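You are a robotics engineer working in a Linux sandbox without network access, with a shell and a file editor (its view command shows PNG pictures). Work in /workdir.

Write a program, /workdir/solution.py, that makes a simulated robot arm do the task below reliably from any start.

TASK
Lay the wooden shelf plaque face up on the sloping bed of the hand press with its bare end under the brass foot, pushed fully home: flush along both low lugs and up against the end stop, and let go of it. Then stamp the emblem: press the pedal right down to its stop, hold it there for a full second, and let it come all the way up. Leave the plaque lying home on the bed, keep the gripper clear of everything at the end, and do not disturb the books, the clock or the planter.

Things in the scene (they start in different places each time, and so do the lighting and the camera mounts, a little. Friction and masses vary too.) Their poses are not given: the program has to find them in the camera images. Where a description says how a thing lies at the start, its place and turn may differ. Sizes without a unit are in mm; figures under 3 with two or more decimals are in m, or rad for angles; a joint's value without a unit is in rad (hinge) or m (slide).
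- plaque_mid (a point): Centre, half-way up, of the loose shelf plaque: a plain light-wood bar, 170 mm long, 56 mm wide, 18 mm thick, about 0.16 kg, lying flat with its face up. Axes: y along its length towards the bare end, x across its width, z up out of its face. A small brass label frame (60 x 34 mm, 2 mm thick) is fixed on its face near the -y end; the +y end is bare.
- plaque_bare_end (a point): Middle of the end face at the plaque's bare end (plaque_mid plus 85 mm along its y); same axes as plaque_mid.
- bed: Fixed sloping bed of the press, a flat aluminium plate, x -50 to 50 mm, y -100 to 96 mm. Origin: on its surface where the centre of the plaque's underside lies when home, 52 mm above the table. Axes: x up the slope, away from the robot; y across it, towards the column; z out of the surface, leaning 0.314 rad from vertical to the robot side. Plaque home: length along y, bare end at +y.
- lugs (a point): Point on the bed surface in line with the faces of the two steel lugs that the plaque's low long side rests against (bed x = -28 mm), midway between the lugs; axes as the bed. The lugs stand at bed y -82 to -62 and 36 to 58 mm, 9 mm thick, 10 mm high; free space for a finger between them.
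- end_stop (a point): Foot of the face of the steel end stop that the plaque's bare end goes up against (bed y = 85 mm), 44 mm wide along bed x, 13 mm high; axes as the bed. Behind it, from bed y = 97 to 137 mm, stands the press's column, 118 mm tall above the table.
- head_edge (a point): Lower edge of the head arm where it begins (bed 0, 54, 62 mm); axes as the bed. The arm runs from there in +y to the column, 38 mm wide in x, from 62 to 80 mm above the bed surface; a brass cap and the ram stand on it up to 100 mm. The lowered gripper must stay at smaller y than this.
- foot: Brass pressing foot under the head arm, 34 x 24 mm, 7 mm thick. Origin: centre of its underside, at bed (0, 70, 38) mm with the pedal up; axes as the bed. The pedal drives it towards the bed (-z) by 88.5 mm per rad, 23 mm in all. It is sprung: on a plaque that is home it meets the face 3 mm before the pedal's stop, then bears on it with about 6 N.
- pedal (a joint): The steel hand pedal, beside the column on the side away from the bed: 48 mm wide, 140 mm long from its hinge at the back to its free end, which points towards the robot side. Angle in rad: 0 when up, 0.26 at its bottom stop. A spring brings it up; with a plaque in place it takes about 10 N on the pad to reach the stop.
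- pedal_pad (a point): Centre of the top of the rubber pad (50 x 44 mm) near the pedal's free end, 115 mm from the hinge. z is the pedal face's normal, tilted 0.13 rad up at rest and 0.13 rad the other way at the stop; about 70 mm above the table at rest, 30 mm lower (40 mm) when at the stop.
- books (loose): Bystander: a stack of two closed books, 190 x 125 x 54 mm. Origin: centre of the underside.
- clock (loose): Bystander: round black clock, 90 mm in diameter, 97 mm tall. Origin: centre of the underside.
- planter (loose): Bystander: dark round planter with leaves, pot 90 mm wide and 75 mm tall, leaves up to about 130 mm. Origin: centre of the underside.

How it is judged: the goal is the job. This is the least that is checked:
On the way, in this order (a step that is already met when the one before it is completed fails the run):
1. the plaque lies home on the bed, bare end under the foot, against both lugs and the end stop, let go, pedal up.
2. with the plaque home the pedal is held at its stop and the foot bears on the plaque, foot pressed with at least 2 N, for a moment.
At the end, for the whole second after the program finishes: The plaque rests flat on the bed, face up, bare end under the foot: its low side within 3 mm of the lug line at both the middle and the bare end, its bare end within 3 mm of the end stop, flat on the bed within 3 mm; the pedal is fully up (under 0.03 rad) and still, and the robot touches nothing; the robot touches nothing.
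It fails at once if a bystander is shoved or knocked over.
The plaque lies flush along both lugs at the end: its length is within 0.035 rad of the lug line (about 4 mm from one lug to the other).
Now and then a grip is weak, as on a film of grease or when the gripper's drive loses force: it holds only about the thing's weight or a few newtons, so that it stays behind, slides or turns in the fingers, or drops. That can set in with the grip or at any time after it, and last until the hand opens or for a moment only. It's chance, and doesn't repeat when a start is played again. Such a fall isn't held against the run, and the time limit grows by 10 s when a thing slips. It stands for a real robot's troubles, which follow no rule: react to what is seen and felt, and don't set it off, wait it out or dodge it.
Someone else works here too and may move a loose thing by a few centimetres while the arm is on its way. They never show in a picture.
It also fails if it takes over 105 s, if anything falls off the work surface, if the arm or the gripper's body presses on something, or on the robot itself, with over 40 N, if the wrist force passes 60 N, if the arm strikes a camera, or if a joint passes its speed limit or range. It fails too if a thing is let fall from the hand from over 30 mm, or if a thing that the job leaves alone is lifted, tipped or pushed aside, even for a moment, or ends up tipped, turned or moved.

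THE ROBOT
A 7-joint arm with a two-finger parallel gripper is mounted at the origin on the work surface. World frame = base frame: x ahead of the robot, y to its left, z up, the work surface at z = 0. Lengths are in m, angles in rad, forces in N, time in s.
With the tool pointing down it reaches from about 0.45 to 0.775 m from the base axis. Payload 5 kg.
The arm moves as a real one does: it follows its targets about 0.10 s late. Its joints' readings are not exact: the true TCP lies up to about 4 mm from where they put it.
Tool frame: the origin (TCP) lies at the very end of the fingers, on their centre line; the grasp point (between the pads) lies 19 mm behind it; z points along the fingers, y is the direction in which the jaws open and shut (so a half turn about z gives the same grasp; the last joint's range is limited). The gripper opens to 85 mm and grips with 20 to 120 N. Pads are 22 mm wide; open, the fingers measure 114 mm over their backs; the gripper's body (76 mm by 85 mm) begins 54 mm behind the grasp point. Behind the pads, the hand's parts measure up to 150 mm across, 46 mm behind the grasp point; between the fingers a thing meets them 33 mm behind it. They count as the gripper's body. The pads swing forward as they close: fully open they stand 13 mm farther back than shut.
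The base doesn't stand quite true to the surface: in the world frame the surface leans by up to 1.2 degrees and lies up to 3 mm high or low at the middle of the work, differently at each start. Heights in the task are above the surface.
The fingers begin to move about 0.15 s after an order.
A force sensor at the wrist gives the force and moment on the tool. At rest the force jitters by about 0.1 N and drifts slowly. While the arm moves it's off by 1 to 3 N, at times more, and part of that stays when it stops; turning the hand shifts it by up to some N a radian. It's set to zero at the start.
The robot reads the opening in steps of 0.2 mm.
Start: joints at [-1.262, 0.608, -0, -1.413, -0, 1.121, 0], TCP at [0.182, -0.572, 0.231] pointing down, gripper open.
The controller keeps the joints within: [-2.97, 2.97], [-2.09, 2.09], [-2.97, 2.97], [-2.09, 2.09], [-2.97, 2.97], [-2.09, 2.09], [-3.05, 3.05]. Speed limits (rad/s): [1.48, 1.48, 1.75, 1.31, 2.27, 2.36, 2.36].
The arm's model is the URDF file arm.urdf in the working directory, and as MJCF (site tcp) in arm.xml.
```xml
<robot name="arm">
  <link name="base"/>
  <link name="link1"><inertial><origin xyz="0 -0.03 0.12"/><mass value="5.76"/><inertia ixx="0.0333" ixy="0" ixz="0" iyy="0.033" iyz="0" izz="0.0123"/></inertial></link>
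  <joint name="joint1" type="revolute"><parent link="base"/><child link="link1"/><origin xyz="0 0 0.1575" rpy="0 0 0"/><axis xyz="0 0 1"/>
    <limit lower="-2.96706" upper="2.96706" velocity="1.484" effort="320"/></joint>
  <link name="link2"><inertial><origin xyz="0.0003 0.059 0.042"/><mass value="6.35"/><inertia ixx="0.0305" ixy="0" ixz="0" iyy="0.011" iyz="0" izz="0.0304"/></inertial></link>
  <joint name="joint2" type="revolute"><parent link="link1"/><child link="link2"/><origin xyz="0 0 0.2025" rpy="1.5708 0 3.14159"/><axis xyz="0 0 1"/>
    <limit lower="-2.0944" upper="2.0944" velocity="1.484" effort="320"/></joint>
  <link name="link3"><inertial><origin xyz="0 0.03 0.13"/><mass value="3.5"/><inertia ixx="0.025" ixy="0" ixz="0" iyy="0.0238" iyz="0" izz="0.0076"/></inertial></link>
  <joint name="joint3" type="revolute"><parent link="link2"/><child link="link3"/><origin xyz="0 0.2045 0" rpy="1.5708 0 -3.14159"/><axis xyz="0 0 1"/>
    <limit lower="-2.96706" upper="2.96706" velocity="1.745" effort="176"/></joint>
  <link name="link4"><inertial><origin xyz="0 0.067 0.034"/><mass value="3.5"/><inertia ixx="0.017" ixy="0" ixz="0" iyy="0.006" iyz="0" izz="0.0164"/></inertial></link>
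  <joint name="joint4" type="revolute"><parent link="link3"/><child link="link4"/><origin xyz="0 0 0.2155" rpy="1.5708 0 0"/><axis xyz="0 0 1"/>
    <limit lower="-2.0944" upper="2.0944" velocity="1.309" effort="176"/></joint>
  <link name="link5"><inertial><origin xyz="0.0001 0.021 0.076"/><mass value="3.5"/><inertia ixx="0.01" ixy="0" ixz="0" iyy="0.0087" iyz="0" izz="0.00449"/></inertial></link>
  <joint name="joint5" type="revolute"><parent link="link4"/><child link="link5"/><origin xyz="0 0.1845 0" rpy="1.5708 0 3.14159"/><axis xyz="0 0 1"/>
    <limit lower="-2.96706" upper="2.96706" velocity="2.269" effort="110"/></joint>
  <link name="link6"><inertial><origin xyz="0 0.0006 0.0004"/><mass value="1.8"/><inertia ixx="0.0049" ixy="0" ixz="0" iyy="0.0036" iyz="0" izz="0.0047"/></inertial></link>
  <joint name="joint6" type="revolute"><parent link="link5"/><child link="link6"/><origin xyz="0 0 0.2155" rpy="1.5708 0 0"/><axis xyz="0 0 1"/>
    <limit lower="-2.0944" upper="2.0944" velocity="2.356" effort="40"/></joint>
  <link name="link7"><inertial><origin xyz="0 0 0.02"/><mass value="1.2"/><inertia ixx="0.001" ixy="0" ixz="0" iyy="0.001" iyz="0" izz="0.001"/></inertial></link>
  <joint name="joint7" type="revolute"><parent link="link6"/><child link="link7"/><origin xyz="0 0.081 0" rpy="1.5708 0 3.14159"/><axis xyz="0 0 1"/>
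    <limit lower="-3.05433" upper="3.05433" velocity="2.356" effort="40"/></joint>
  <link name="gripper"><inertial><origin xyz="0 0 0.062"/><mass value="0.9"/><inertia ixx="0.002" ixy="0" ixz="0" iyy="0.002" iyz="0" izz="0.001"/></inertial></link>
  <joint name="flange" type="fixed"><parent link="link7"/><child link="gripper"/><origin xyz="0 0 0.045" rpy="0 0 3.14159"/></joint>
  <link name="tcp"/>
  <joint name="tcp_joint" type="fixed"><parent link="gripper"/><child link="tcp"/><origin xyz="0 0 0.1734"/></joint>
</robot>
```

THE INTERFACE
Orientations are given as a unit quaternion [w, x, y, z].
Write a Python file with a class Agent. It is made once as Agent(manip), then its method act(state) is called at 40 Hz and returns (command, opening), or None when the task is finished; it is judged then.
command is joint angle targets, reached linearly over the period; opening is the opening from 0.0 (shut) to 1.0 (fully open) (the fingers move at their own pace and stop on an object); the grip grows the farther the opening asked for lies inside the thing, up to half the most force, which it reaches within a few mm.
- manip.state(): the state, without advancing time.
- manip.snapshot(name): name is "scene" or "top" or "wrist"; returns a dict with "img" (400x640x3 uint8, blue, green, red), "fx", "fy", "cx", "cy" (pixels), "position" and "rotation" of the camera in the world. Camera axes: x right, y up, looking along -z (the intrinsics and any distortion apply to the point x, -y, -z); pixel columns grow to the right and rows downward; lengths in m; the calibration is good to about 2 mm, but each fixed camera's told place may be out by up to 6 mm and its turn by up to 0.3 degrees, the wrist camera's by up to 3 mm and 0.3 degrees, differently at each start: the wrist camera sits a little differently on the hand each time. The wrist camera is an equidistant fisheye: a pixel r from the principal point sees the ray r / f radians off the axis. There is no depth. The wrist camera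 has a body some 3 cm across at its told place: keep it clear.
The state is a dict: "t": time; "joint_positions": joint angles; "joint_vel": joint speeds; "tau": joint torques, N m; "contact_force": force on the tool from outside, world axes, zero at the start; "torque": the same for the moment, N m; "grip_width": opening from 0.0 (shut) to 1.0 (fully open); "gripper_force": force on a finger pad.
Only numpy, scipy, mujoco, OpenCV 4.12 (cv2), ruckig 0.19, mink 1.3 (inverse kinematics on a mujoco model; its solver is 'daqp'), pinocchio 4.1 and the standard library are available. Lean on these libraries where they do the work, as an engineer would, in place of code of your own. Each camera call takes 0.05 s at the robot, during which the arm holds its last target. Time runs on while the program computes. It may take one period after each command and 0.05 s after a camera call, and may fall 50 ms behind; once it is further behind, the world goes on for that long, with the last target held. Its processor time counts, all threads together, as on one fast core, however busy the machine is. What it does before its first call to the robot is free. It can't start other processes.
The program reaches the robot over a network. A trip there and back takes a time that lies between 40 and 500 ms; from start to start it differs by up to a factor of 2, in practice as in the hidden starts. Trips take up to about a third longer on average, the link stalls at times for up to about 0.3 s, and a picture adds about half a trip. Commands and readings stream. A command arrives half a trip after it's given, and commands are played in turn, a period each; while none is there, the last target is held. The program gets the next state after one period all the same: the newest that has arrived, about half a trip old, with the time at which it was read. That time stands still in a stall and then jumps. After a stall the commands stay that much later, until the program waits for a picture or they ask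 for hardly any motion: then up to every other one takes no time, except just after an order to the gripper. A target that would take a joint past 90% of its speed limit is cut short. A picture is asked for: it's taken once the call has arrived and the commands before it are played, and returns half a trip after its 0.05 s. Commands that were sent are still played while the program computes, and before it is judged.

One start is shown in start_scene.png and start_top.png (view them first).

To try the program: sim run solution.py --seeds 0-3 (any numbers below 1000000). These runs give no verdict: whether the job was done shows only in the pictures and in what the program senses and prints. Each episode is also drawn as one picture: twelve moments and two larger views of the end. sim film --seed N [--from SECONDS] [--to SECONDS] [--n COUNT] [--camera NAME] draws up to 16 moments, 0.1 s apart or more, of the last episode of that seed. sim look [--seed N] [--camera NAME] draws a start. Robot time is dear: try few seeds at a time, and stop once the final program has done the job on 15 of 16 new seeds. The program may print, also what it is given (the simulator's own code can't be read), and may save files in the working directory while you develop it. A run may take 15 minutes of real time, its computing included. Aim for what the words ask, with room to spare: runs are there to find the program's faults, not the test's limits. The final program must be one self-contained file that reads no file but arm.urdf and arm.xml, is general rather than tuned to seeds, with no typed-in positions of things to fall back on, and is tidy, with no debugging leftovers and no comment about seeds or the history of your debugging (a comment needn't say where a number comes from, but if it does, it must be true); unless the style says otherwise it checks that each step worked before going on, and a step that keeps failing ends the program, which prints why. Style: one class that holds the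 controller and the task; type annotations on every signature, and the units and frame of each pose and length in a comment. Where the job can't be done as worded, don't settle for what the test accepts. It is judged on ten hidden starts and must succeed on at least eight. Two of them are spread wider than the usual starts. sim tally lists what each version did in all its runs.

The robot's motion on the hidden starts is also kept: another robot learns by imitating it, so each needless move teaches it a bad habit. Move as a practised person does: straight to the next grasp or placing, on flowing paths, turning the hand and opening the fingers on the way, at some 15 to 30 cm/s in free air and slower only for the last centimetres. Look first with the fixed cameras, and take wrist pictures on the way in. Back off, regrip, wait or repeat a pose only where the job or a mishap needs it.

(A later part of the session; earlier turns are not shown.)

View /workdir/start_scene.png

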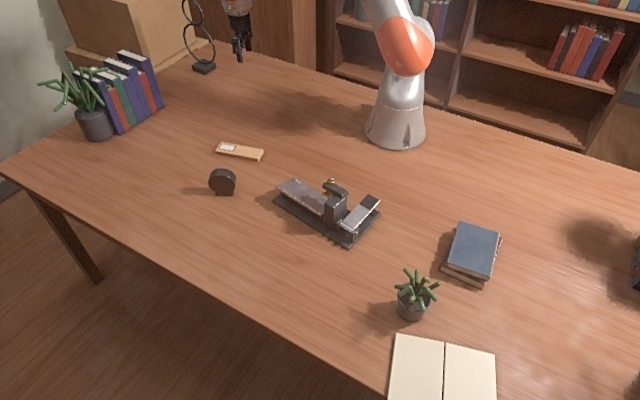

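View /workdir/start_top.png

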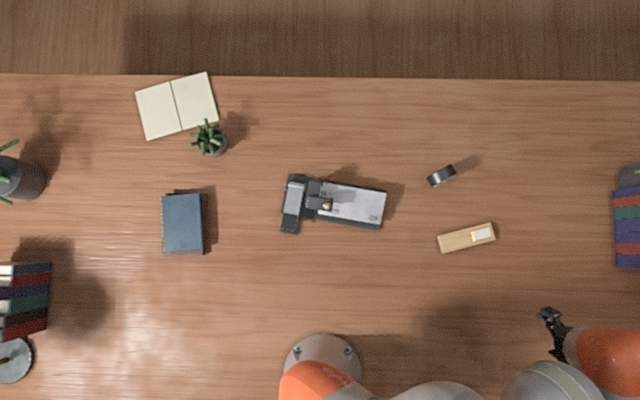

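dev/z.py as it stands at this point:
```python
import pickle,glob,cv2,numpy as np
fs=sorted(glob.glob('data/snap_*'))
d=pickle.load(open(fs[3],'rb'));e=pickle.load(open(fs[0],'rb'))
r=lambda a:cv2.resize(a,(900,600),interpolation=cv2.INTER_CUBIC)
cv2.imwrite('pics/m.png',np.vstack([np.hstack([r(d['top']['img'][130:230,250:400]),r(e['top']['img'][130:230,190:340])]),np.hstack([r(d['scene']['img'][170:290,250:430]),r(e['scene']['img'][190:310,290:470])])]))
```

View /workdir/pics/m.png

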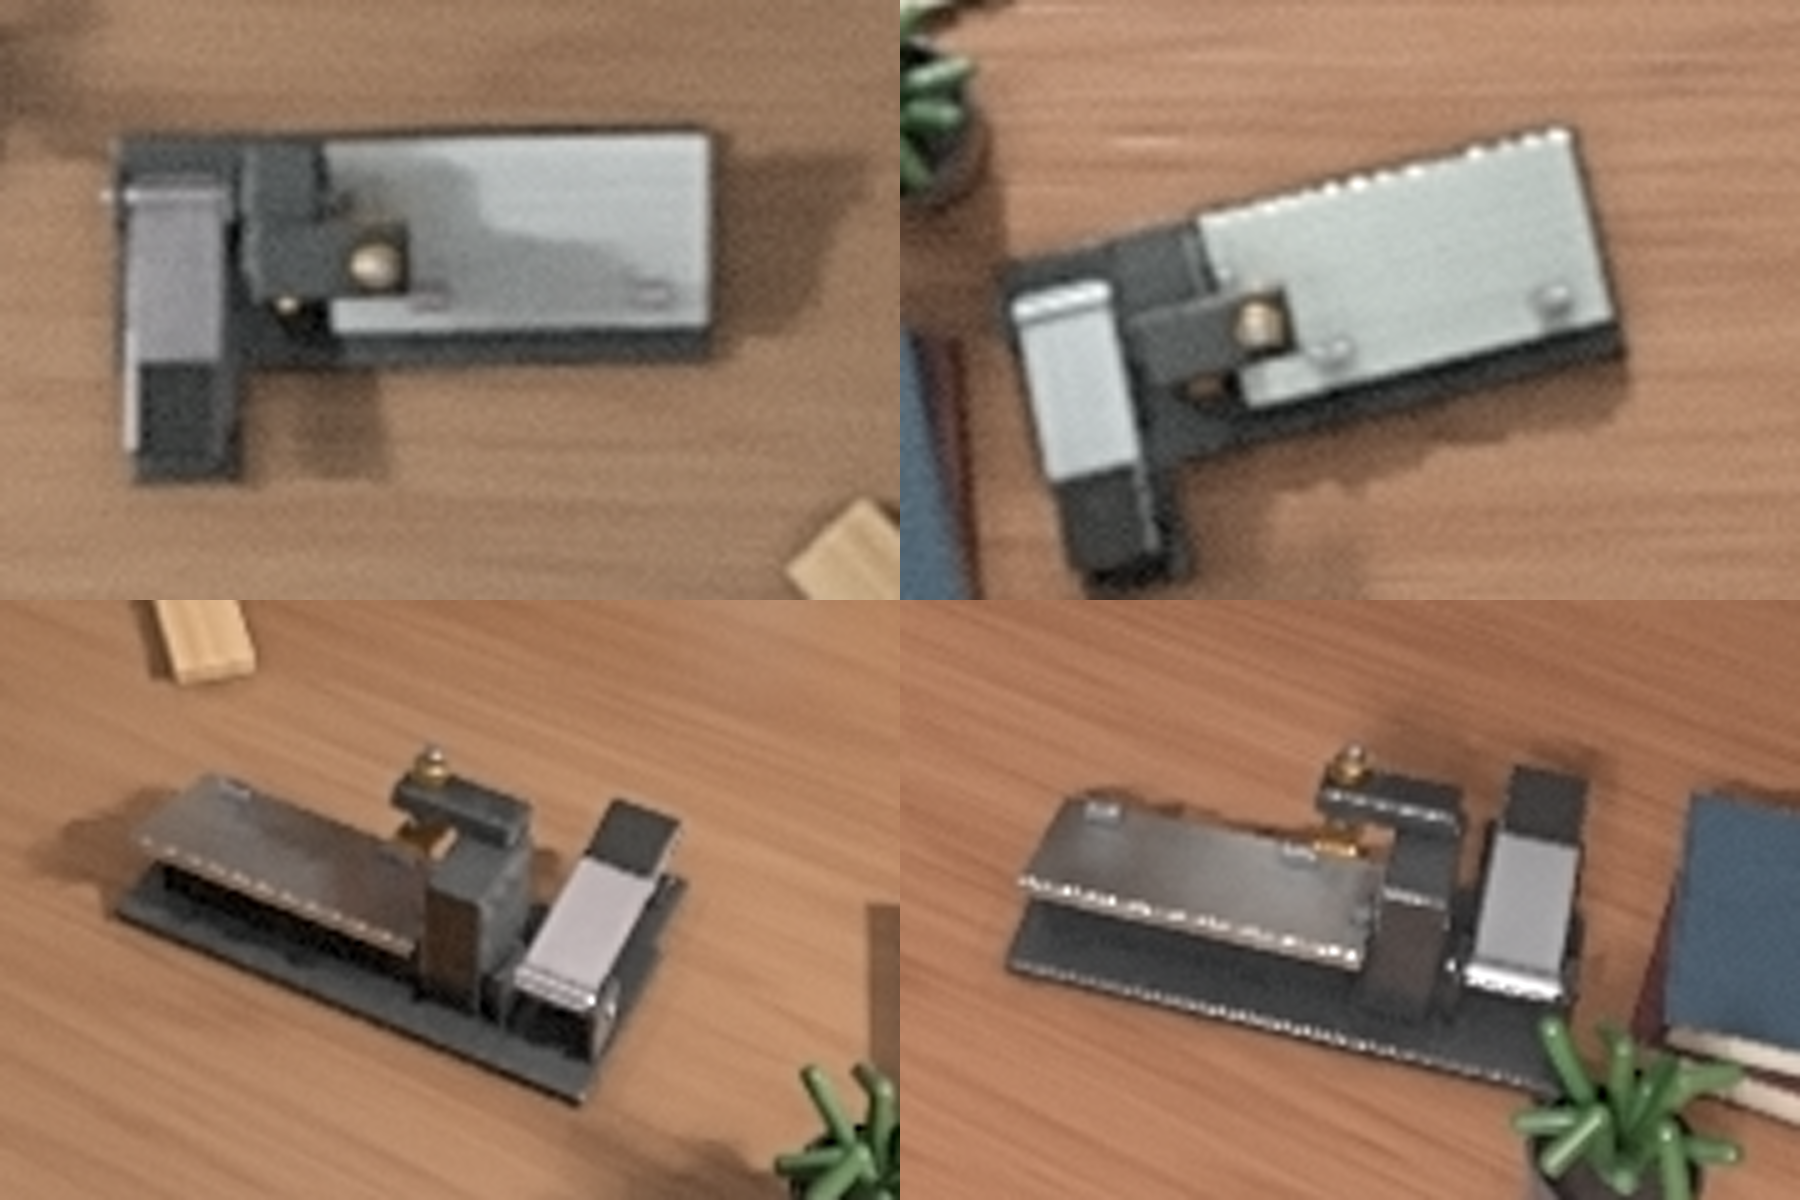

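```bash
cd /workdir; cat > dev/o.py <<'E'
import pickle,glob,cv2,numpy as np
from scipy.spatial.transform import Rotation as Rot
fs=sorted(glob.glob('data/snap_*'))
def proj(c,P):
    R=Rot.from_quat(c['rotation'],scalar_first=True).as_matrix()
    p=(P-np.array(c['position']))@R*[1,-1,-1]
    return np.stack([c['fx']*p[...,0]/p[...,2]+c['cx'],c['fy']*p[...,1]/p[...,2]+c['cy']],-1)
X,Y=np.meshgrid(np.arange(.25,.9,.003),np.arange(-.6,.5,.003),indexing='ij')
out=[]
for i in (0,4,5,8,9,11,13,14):
    d=pickle.load(open(fs[i],'rb'));c=d['top']
    uv=proj(c,np.stack([X,Y,0*X+.018],-1)).astype('f4')
    o=cv2.remap(c['img'],uv[...,0],uv[...,1],1)
    L=np.log(cv2.GaussianBlur(o.astype('f4'),(0,0),1)+8)
    b,g,r=L[...,0],L[...,1],L[...,2]
    yel=(g-b)-(r-g); sat=r-b
    f=lambda a:cv2.cvtColor(np.clip(a,0,255).astype('u1'),8)
    out.append(np.hstack([o,f(128+400*yel),f(40+250*sat),f(500*(r-g))]))
cv2.imwrite('pics/m.png',np.vstack(out))
c=d['wrist'];import mujoco
m=mujoco.MjModel.from_xml_path('arm.xml');D=mujoco.MjData(m);D.qpos[:]=d['s']['joint_positions'];mujoco.mj_kinematics(m,D)
R=D.site_xmat[0].reshape(3,3);print(R.round(3),R.T@(c['position']-D.site_xpos[0]),R.T@Rot.from_quat(c['rotation'],scalar_first=True).as_matrix(),c.keys())
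E
python dev/o.py
```

View /workdir/pics/m.png

```text
[[ 0.304 -0.953  0.   ]
 [-0.953 -0.304  0.   ]
 [-0.    -0.    -1.   ]] [ 0.07525719  0.0116525  -0.14219505] [[ 5.63524166e-05  9.54653622e-01  2.97718758e-01]
 [ 9.99999666e-01 -2.96460289e-04  7.61337621e-04]
 [ 8.15075506e-04  2.97718616e-01 -9.54653320e-01]] dict_keys(['img', 'fx', 'fy', 'cx', 'cy', 'position', 'rotation'])
```

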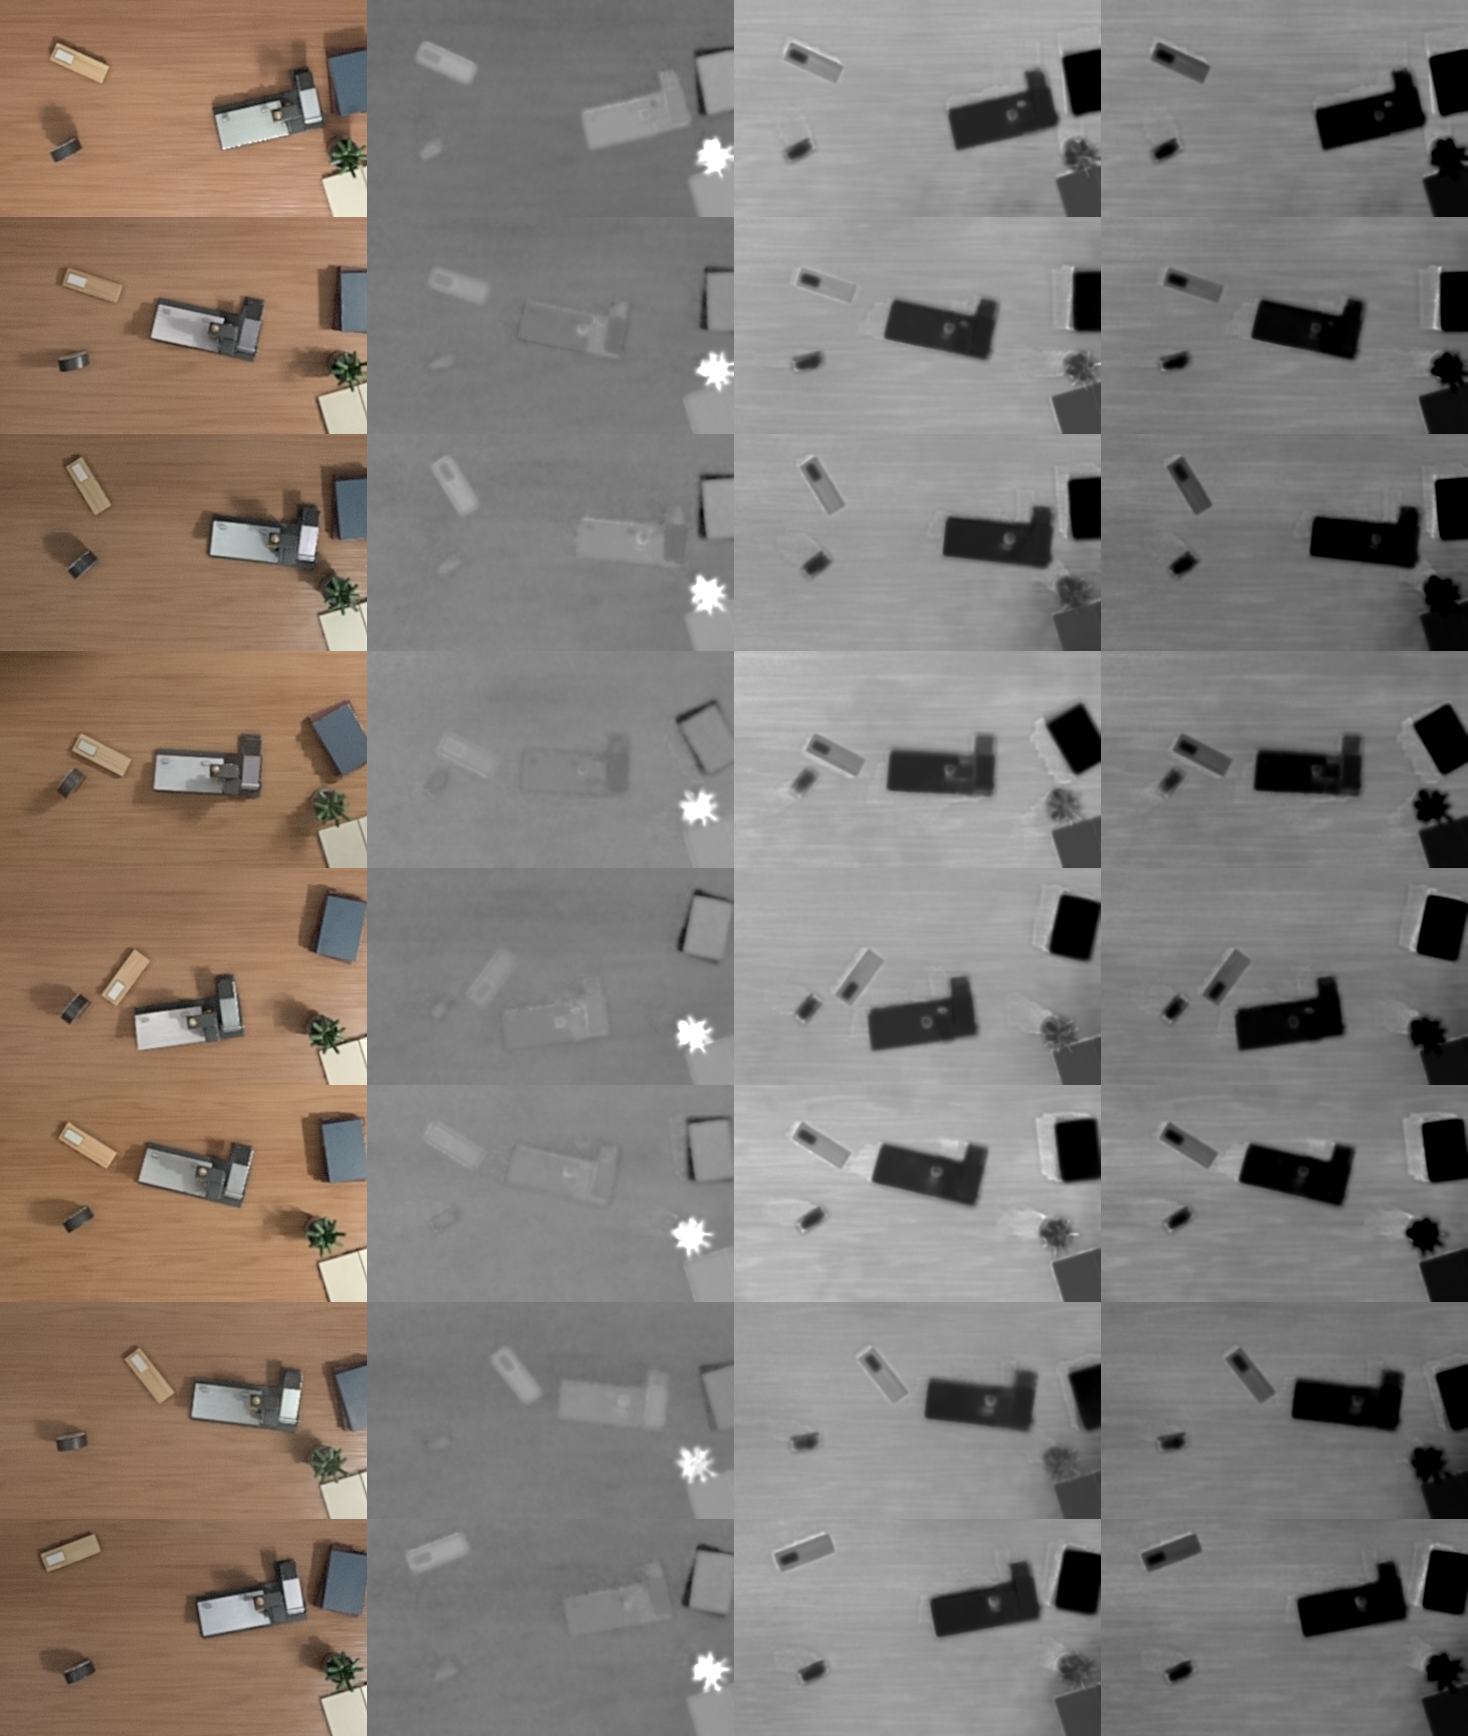

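```bash
cd /workdir; cat > dev/base.py <<'E'
from __future__ import annotations
import cv2, mink, mujoco, numpy as np, ruckig, pickle, time
from scipy.spatial.transform import Rotation
cv2.setNumThreads(1)
DT=0.025
def pose(xyz=(0,0,0), yaw=0., pitch=0., roll=0.):
    T=np.eye(4);T[:3,:3]=Rotation.from_euler('ZYX',[yaw,pitch,roll]).as_matrix();T[:3,3]=xyz;return T
def coords(T): return np.r_[T[:3,3],Rotation.from_matrix(T[:3,:3]).as_euler('ZYX')]
def apply(T,p): return np.asarray(p)@T[:3,:3].T+T[:3,3]
HAND=np.array([[0,-1,0,0],[-1,0,0,0],[0,0,-1,0],[0,0,0,1.]])
BED=pose((0,0,.052),pitch=-.314)
def project(c,P):
    R=Rotation.from_quat(c['rotation'],scalar_first=True).as_matrix()
    p=(P-np.array(c['position']))@R*[1,-1,-1]
    if c['name']=='wrist':
        r=np.hypot(p[...,0],p[...,1])+1e-12;k=np.arctan2(r,p[...,2])/r
    else: k=1/p[...,2]
    return np.stack([c['fx']*p[...,0]*k+c['cx'],c['fy']*p[...,1]*k+c['cy']],-1)
def redness(img):
    L=np.log(cv2.GaussianBlur(img.astype('f4'),(0,0),.8)+8);return L[...,2]-L[...,1]
def search(c,z,boxes,yaws,res=.005):
    X,Y=np.meshgrid(np.arange(.15,1.0,res),np.arange(-.7,.6,res),indexing='ij')
    uv=project(c,np.stack([X,Y,0*X+z],-1)).astype('f4')
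    o=cv2.remap(redness(c['img']),uv[...,0],uv[...,1],1,borderMode=cv2.BORDER_REPLICATE);o/=np.median(o)
    n=int(max(np.hypot(max(abs(b[0]),abs(b[1])),max(abs(b[2]),abs(b[3]))) for b in boxes)/res)
    x,y=np.meshgrid(*[np.arange(-n,n+1)*res]*2,indexing='ij');best=(9,)
    o=np.clip(o,0,1)
    for a in yaws:
        u,v=x*np.cos(a)+y*np.sin(a),-x*np.sin(a)+y*np.cos(a);t=np.zeros_like(u,'f4');w=t.copy()
        for x0,x1,y0,y1,val,wt in boxes:
            m=(u>x0)&(u<x1)&(v>y0)&(v<y1);t[m]=val;w[m]=wt
        e=(cv2.filter2D(o*o,-1,w)-2*cv2.filter2D(o,-1,w*t)+(w*t*t).sum())/w.sum()
        i=np.unravel_index(e.argmin(),e.shape)
        if e[i]<best[0]:best=(e[i],X[i],Y[i],a)
    return best
PRESS=[(-.08,.08,-.125,.235,1,1),(-.135,.08,.13,.235,1,1),(-.06,.06,-.105,.215,0,1),(-.115,.06,.15,.215,0,1)]
PLAQ=[(-.045,.045,-.1,.1,1,1),(-.028,.028,-.085,.085,.62,1),(-.014,.014,-.069,-.021,.1,1)]
class Base:
    def __init__(s,manip):
        s.m=manip;s.model=mujoco.MjModel.from_xml_path('arm.xml');s.cfg=mink.Configuration(s.model);s.data=mujoco.MjData(s.model)
        s.task=mink.FrameTask('tcp','site',1.,.5);s.post=mink.PostureTask(s.model,[0,0,.01,0,0,0,0])
        s.post.set_target(np.zeros(7));s.s=manip.state();s.q=s.s['joint_positions'].copy();s.cfg.update(s.q)
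        s.x=coords(s.fk(s.q));s.open=1.;s.g=s.run();s.log=[];s.pics=[];s.tag=''
    def fk(s,q):
        s.data.qpos[:]=q;mujoco.mj_kinematics(s.model,s.data);T=np.eye(4);T[:3,:3]=s.data.site_xmat[0].reshape(3,3);T[:3,3]=s.data.site_xpos[0];return T@HAND
    def cmd(s):
        s.task.set_target(mink.SE3.from_matrix(pose(s.x[:3],*s.x[3:])@HAND))
        for _ in range(2): s.cfg.integrate_inplace(mink.solve_ik(s.cfg,[s.task,s.post],1.,'daqp',1e-6),1.)
        return s.cfg.q.copy(),s.open
    def act(s,st):
        s.s=st;s.log.append((s.tag,s.x.copy(),coords(s.fk(st['joint_positions'])),st))
        try: next(s.g)
        except StopIteration:
            pickle.dump((s.log,s.pics),open(f'/workdir/data/probe_{time.time_ns()}.pkl','wb'));return None
        return s.cmd()
    def move(s,T,v=.25):
        a=s.x.copy();d=coords(T)-a;n=int(max(1.5*np.linalg.norm(d[:3])/v,1.5*np.abs(d[3:]).max()/1.2,.5)/DT)
        for i in range(1,n+1):
            u=i/n;s.x=a+d*u*u*(3-2*u);yield
    def wait(s,t):
        for _ in range(int(t/DT)): yield
    def look(s,n):
        c=s.m.snapshot(n);c['name']=n;c['state']=s.m.state();c['x']=s.x.copy();s.pics.append(c);return c
E
cat > dev/t1.py <<'E'
exec(open('dev/base.py').read())
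import glob
for f in sorted(glob.glob('data/snap_*')):
    c=pickle.load(open(f,'rb'))['top'];c['name']='top';t=time.time()
    print(np.round(search(c,.04,PRESS,np.arange(-.8,.8,.04)),3),np.round(search(c,.018,PLAQ,np.arange(-3.14,3.14,.08)),3),time.time()-t)
E
python dev/t1.py
cat dev/base.py - > dev/p1.py <<'E'
class Agent(Base):
    def run(s):
        c=s.look('top');s.look('scene')
        p=search(c,.04,PRESS,np.arange(-.8,.8,.02));k=search(c,.018,PLAQ,np.arange(-3.14,3.14,.04));print(p,k)
        P=pose((p[1],p[2],0),p[3]);K=pose((k[1],k[2],0),k[3]);B=P@BED
        yield from s.move(K@pose((0,0,.10)));yield from s.wait(.3);s.look('wrist')
        yield from s.move(K@pose((0,0,.05)));yield from s.wait(.3);s.look('wrist')
        yield from s.move(K@pose((0,0,.2)))
        for T in (B@pose((0,-.04,.12)),B@pose((0,-.04,.05)),B@pose((0,0.0,.10)),P@pose((0,.07,.2)),P@pose((-.07,.18,.18)),P@pose((-.07,.18,.11)),P@pose((-.07,.18,.22)),P@pose((0,.16,.22),1.4),P@pose((0,0,.2),1.4)):
            yield from s.move(T);yield from s.wait(.3);s.look('wrist')
E
sim run dev/p1.py --seeds 2
```

```text
[0.038 0.615 0.145 0.24 ] [ 0.01   0.435 -0.365 -0.42 ] 1.0598621368408203
[ 0.031  0.605 -0.04  -0.24 ] [ 0.008  0.53  -0.24   0.62 ] 1.0139319896697998
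[ 0.03   0.625 -0.085 -0.2  ] [ 0.011  0.425 -0.19  -0.66 ] 0.9666180610656738
[ 0.03   0.61  -0.035  0.04 ] [ 0.011  0.4   -0.26  -0.82 ] 0.987593412399292
[ 0.038  0.57  -0.04  -0.2  ] [ 0.013  0.455 -0.325 -0.34 ] 1.068310260772705
[ 0.034  0.565  0.13  -0.08 ] [ 0.008  0.405 -0.335 -0.98 ] 0.8600866794586182
[ 0.033  0.475 -0.01  -0.12 ] [ 0.009  0.435 -0.285  0.46 ] 1.042940378189087
[0.029 0.605 0.06  0.16 ] [ 0.007  0.41  -0.355 -0.42 ] 0.9069678783416748
[ 0.048  0.61  -0.035 -0.04 ] [ 0.009  0.56  -0.3   -0.5  ] 0.8594558238983154
[ 0.035  0.715 -0.09   0.16 ] [ 0.009  0.58  -0.225  0.94 ] 0.8647804260253906
[ 0.046  0.575  0.045 -0.16 ] [ 0.01  0.41 -0.4   0.54] 0.847487211227417
[ 0.036  0.505 -0.07  -0.2  ] [ 0.011  0.43  -0.34  -0.58 ] 0.8437440395355225
[ 0.03  0.55  0.01 -0.16] [ 0.009  0.54  -0.3   -0.34 ] 0.885657548904419
[ 0.032  0.55   0.08  -0.12 ] [ 0.009  0.47  -0.155 -0.9  ] 1.0034711360931396
[0.032 0.525 0.095 0.2  ] [ 0.011  0.35  -0.39   0.38 ] 1.073901653289795
[ 0.048  0.62   0.005 -0.2  ] [ 0.008  0.52  -0.275 -0.18 ] 0.8447246551513672
seed 2: ran (22.63 s, 1.03 s of it while the program computed)
  peaks (forces smoothed over 0.04 s; joint_speed as a share of its limit): {'wrist_N': 3.53, 'joint_speed': 0.89}; upsets: ['plaque was moved 19 mm at 3.9 s']
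  printed:
    (np.float32(0.030254008), np.float64(0.6250000000000004), np.float64(-0.08499999999999941), np.float64(-0.1999999999999995)) (np.float32(0.010293635), np.float64(0.42500000000000027), np.float64(-0.1899999999999995), np.float64(-0.699999999999998))
seed 2 drawn, picture: /workdir/pics/film_17_2.png
1 run
```

```bash
cd /workdir; cat > dev/show.py <<'E'
import pickle,glob,cv2,numpy as np,sys
log,pics=pickle.load(open(sorted(glob.glob('data/probe_*'))[-1],'rb'))
ims=[c['img'] for c in pics if c['name']=='wrist']
while len(ims)%3: ims.append(ims[0]*0)
cv2.imwrite('pics/m.png',np.vstack([np.hstack(ims[i:i+3]) for i in range(0,len(ims),3)]))
E
python dev/show.py
```

View /workdir/pics/m.png

View /workdir/pics/film_17_2.png

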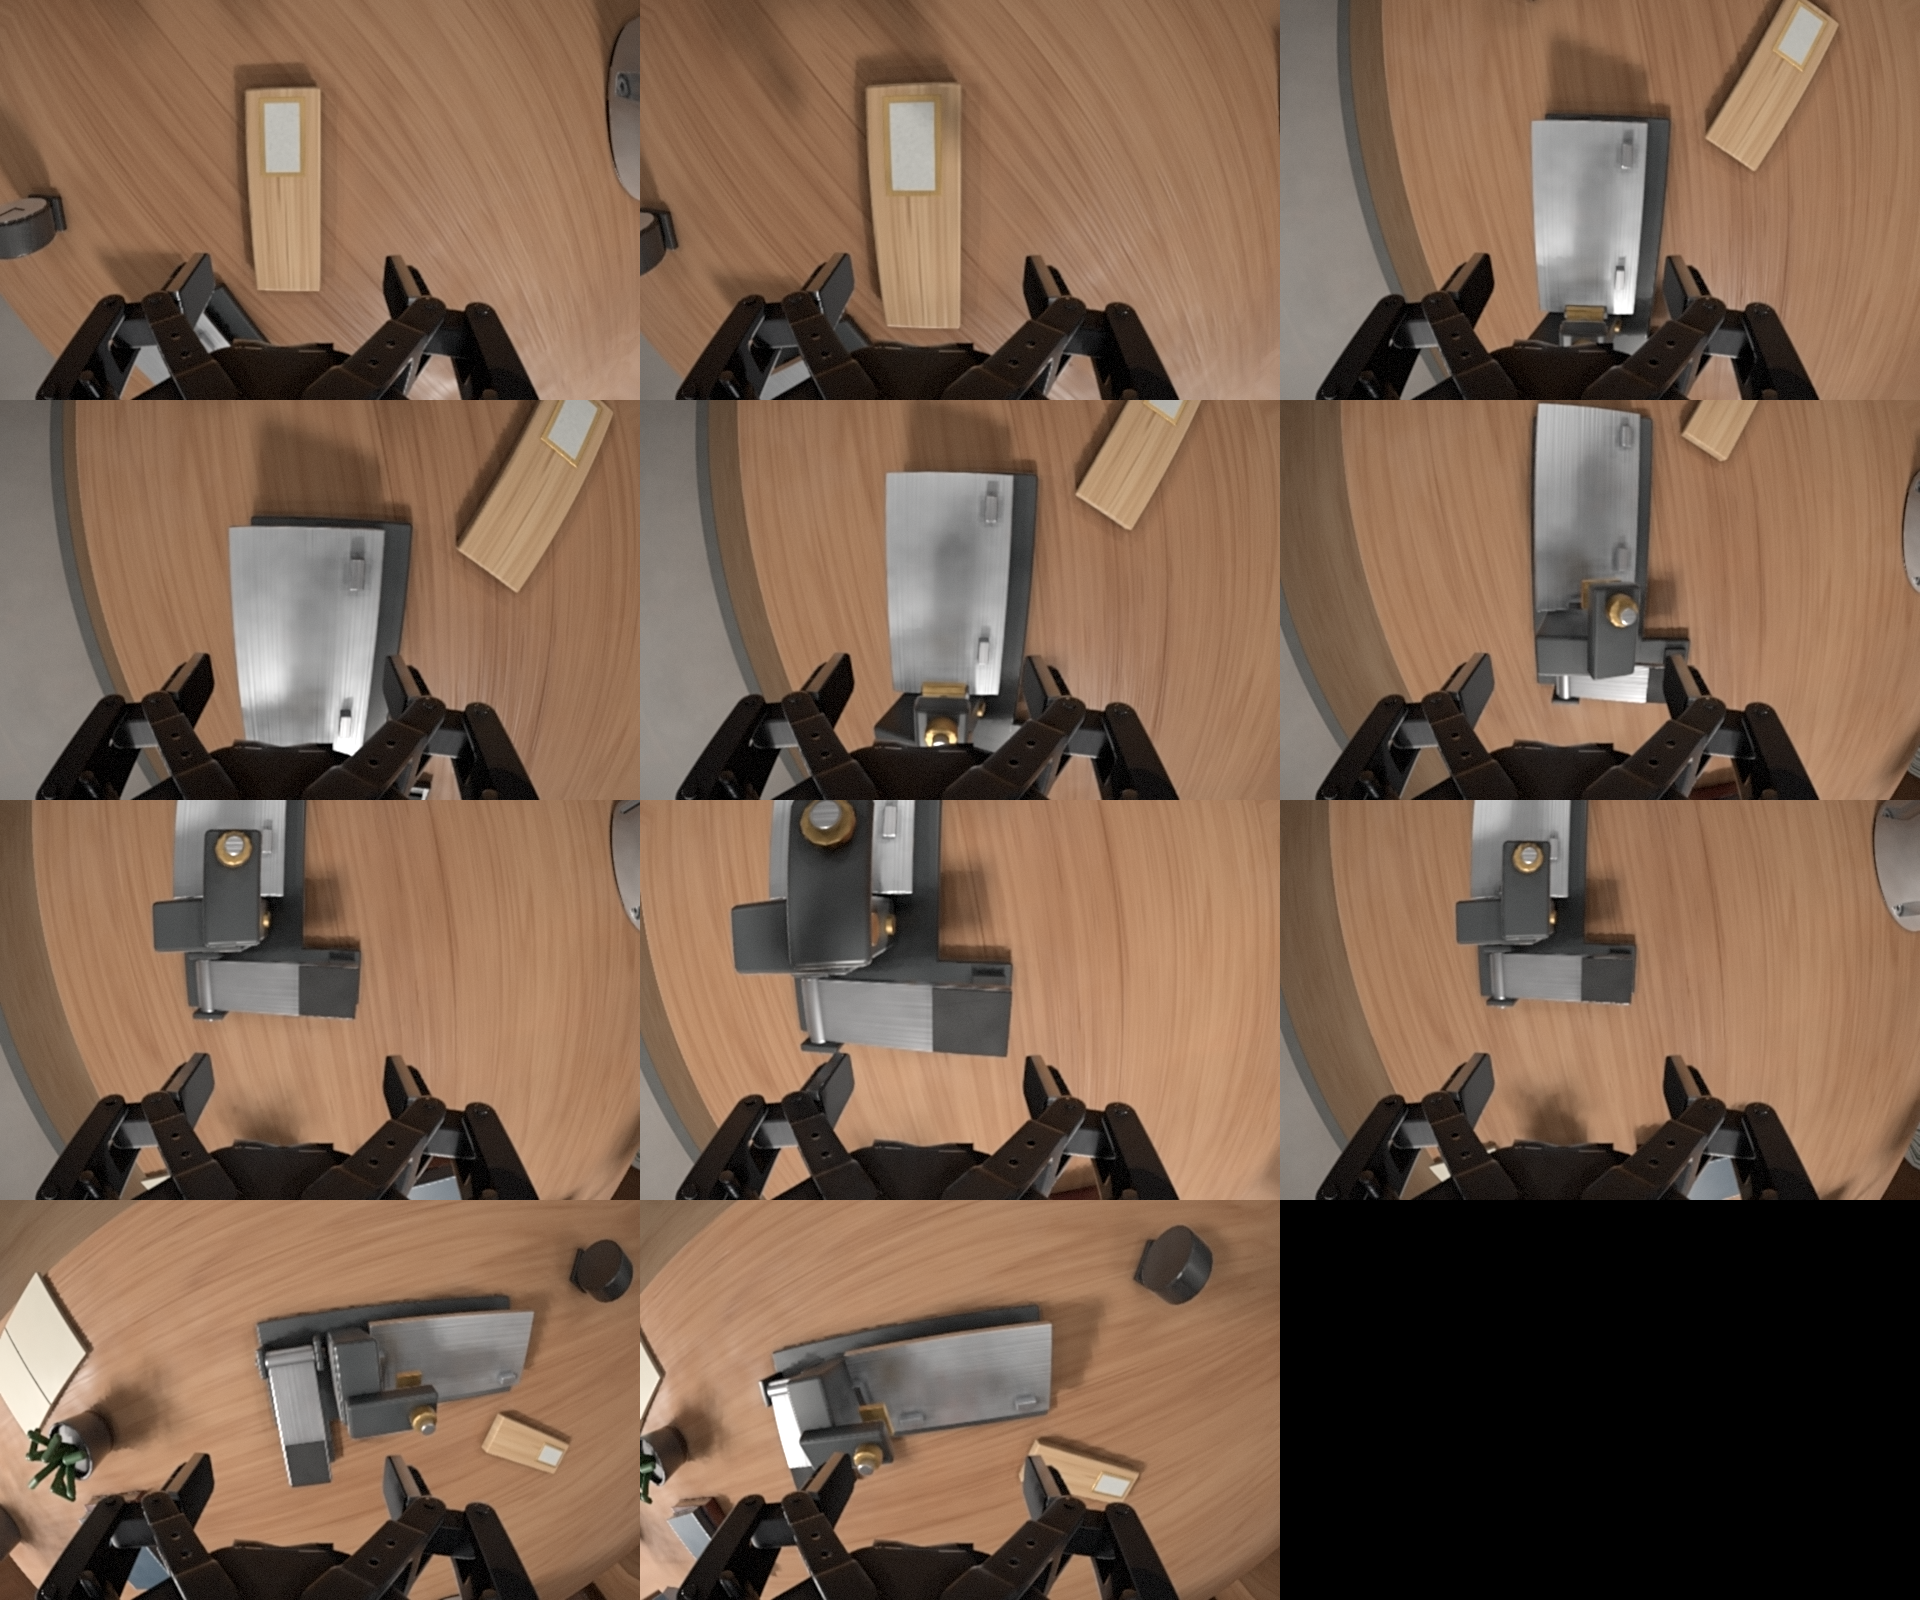

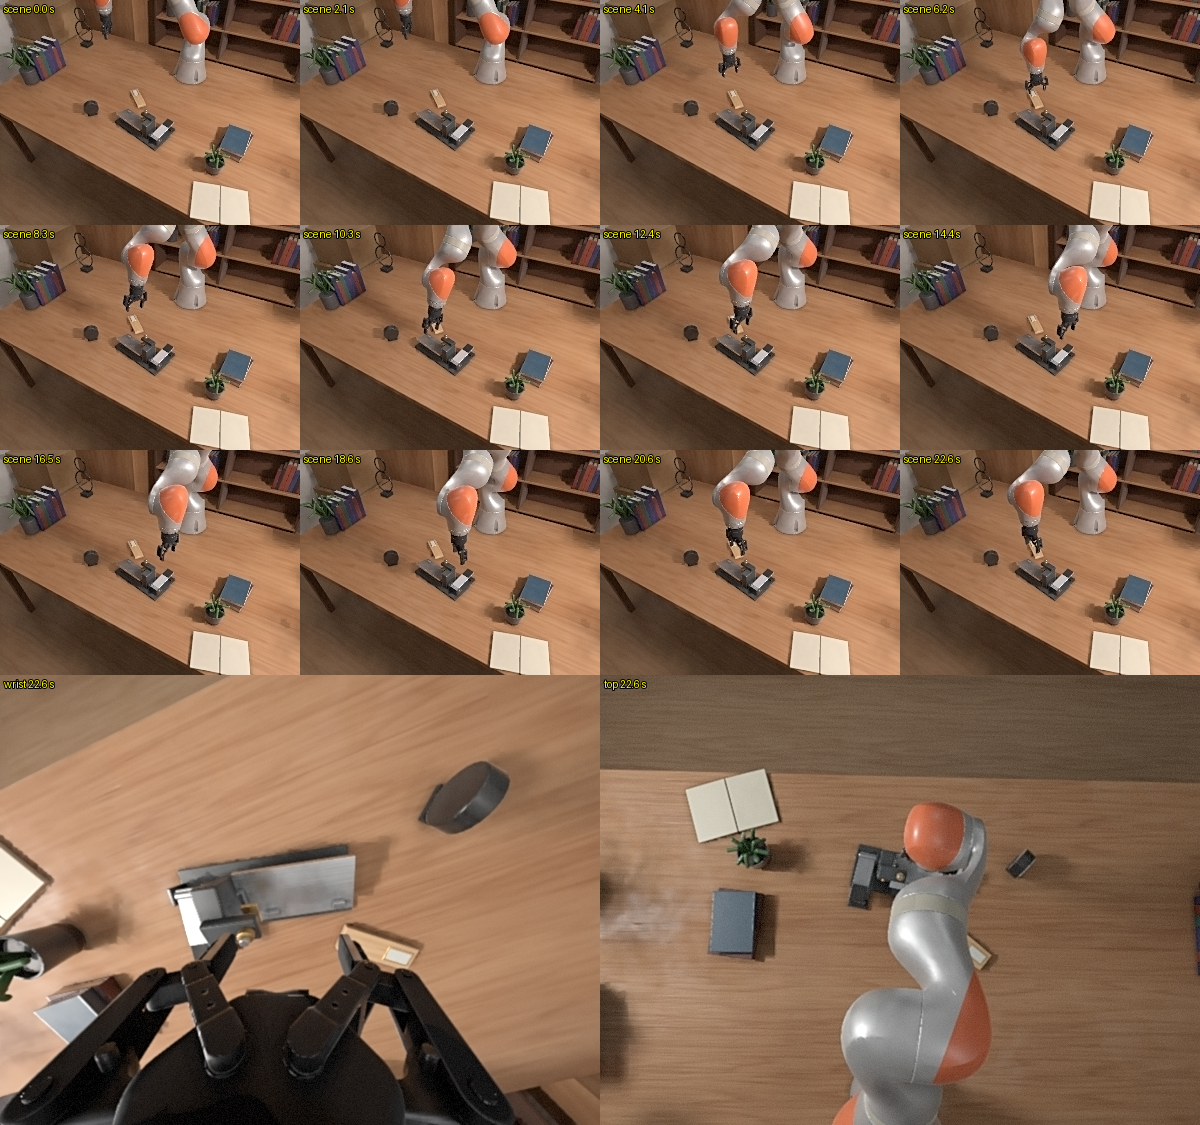

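```bash
cd /workdir; cat > dev/z.py <<'E'
import pickle,glob,cv2,numpy as np,sys
log,pics=pickle.load(open(sorted(glob.glob('data/probe_*'))[-1],'rb'))
ims=[c['img'] for c in pics if c['name']=='wrist']
r=lambda a:cv2.resize(a,None,fx=4,fy=4,interpolation=cv2.INTER_CUBIC)
cv2.imwrite('pics/m.png',np.hstack([r(ims[1][60:350,210:340]),r(ims[4][60:350,225:410]),r(ims[5][0:290,240:400])]))
print(ims[1][230,222:238].T,ims[1][230,314:328].T,ims[1][78:92,275].T,ims[4][150,240:254].T,ims[4][150,364:378].T,sep='\n')
for c in pics: print(c['name'],c['state']['t'],c['x'].round(4),np.round(c['position'],4))
E
python dev/z.py
```

View /workdir/pics/m.png

```text
[[ 71  67  60  49  49  49  47  46  44  36  39  66  93 103 106 115]
 [ 95  91  82  70  70  70  67  66  64  57  62  91 120 133 138 148]
 [131 125 115 102 100  98  95  93  90  83  89 119 150 163 170 181]]
[[119 118 117 118 130 131 102  77  71  71  70  71  75  76]
 [152 152 150 151 162 162 132 104  97  96  95  96 100 101]
 [186 185 184 184 195 195 164 137 130 130 130 131 136 138]]
[[ 29  30  26  30  44  73  87 101 112 112 107 104 103 102]
 [ 46  47  43  48  64  95 111 128 141 142 138 135 134 133]
 [ 71  71  67  72  87 119 136 154 169 171 167 164 163 162]]
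[[ 89  88  93  96 100 110 132 150 158 161 160 159 157 157]
 [119 118 121 122 121 126 143 157 161 163 160 159 158 157]
 [158 157 159 157 151 150 159 166 166 165 161 159 158 157]]
[[160 158 160 162 154 127  85  48  42  48  53  56  54  56]
 [160 158 161 162 155 128  86  49  43  48  53  56  54  56]
 [161 159 161 163 156 129  86  49  42  47  51  55  52  54]]
top 0.275 [ 0.1823 -0.5716  0.2313  0.3088 -0.      0.    ] [ 3.8840e-01 -1.0000e-03  1.4339e+00]
scene 0.7083 [ 0.1823 -0.5716  0.2313  0.3088 -0.      0.    ] [1.3524 0.4578 1.0138]
wrist 5.275 [ 0.425 -0.19   0.1   -0.7    0.     0.   ] [ 0.3676 -0.2401  0.2422]
wrist 6.525 [ 0.425 -0.19   0.05  -0.7    0.     0.   ] [ 0.3676 -0.24    0.1922]
wrist 9.1583 [ 0.5807 -0.1168  0.1661 -0.2    -0.314   0.    ] [ 0.5118 -0.1797  0.2978]
wrist 10.425 [ 0.6019 -0.1211  0.0996 -0.2    -0.314   0.    ] [ 0.533  -0.1839  0.2313]
wrist 11.5917 [ 0.5947 -0.0789  0.1471 -0.2    -0.314   0.    ] [ 0.5259 -0.1417  0.2787]
wrist 12.875 [ 0.6389 -0.0164  0.2    -0.2     0.      0.    ] [ 0.6125 -0.0879  0.3421]
wrist 14.375 [ 0.5922  0.1053  0.18   -0.2     0.      0.    ] [0.5658 0.0339 0.3222]
wrist 15.5583 [ 0.5922  0.1053  0.11   -0.2     0.      0.    ] [0.5658 0.0339 0.2522]
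wrist 17.0167 [ 0.5922  0.1053  0.22   -0.2     0.      0.    ] [0.5658 0.0339 0.3622]
wrist 19.525 [0.6568 0.0718 0.22   1.2    0.     0.    ] [0.7227 0.0337 0.3622]
wrist 21.15 [ 0.625 -0.085  0.2    1.2    0.     0.   ] [ 0.6909 -0.1231  0.3422]
```

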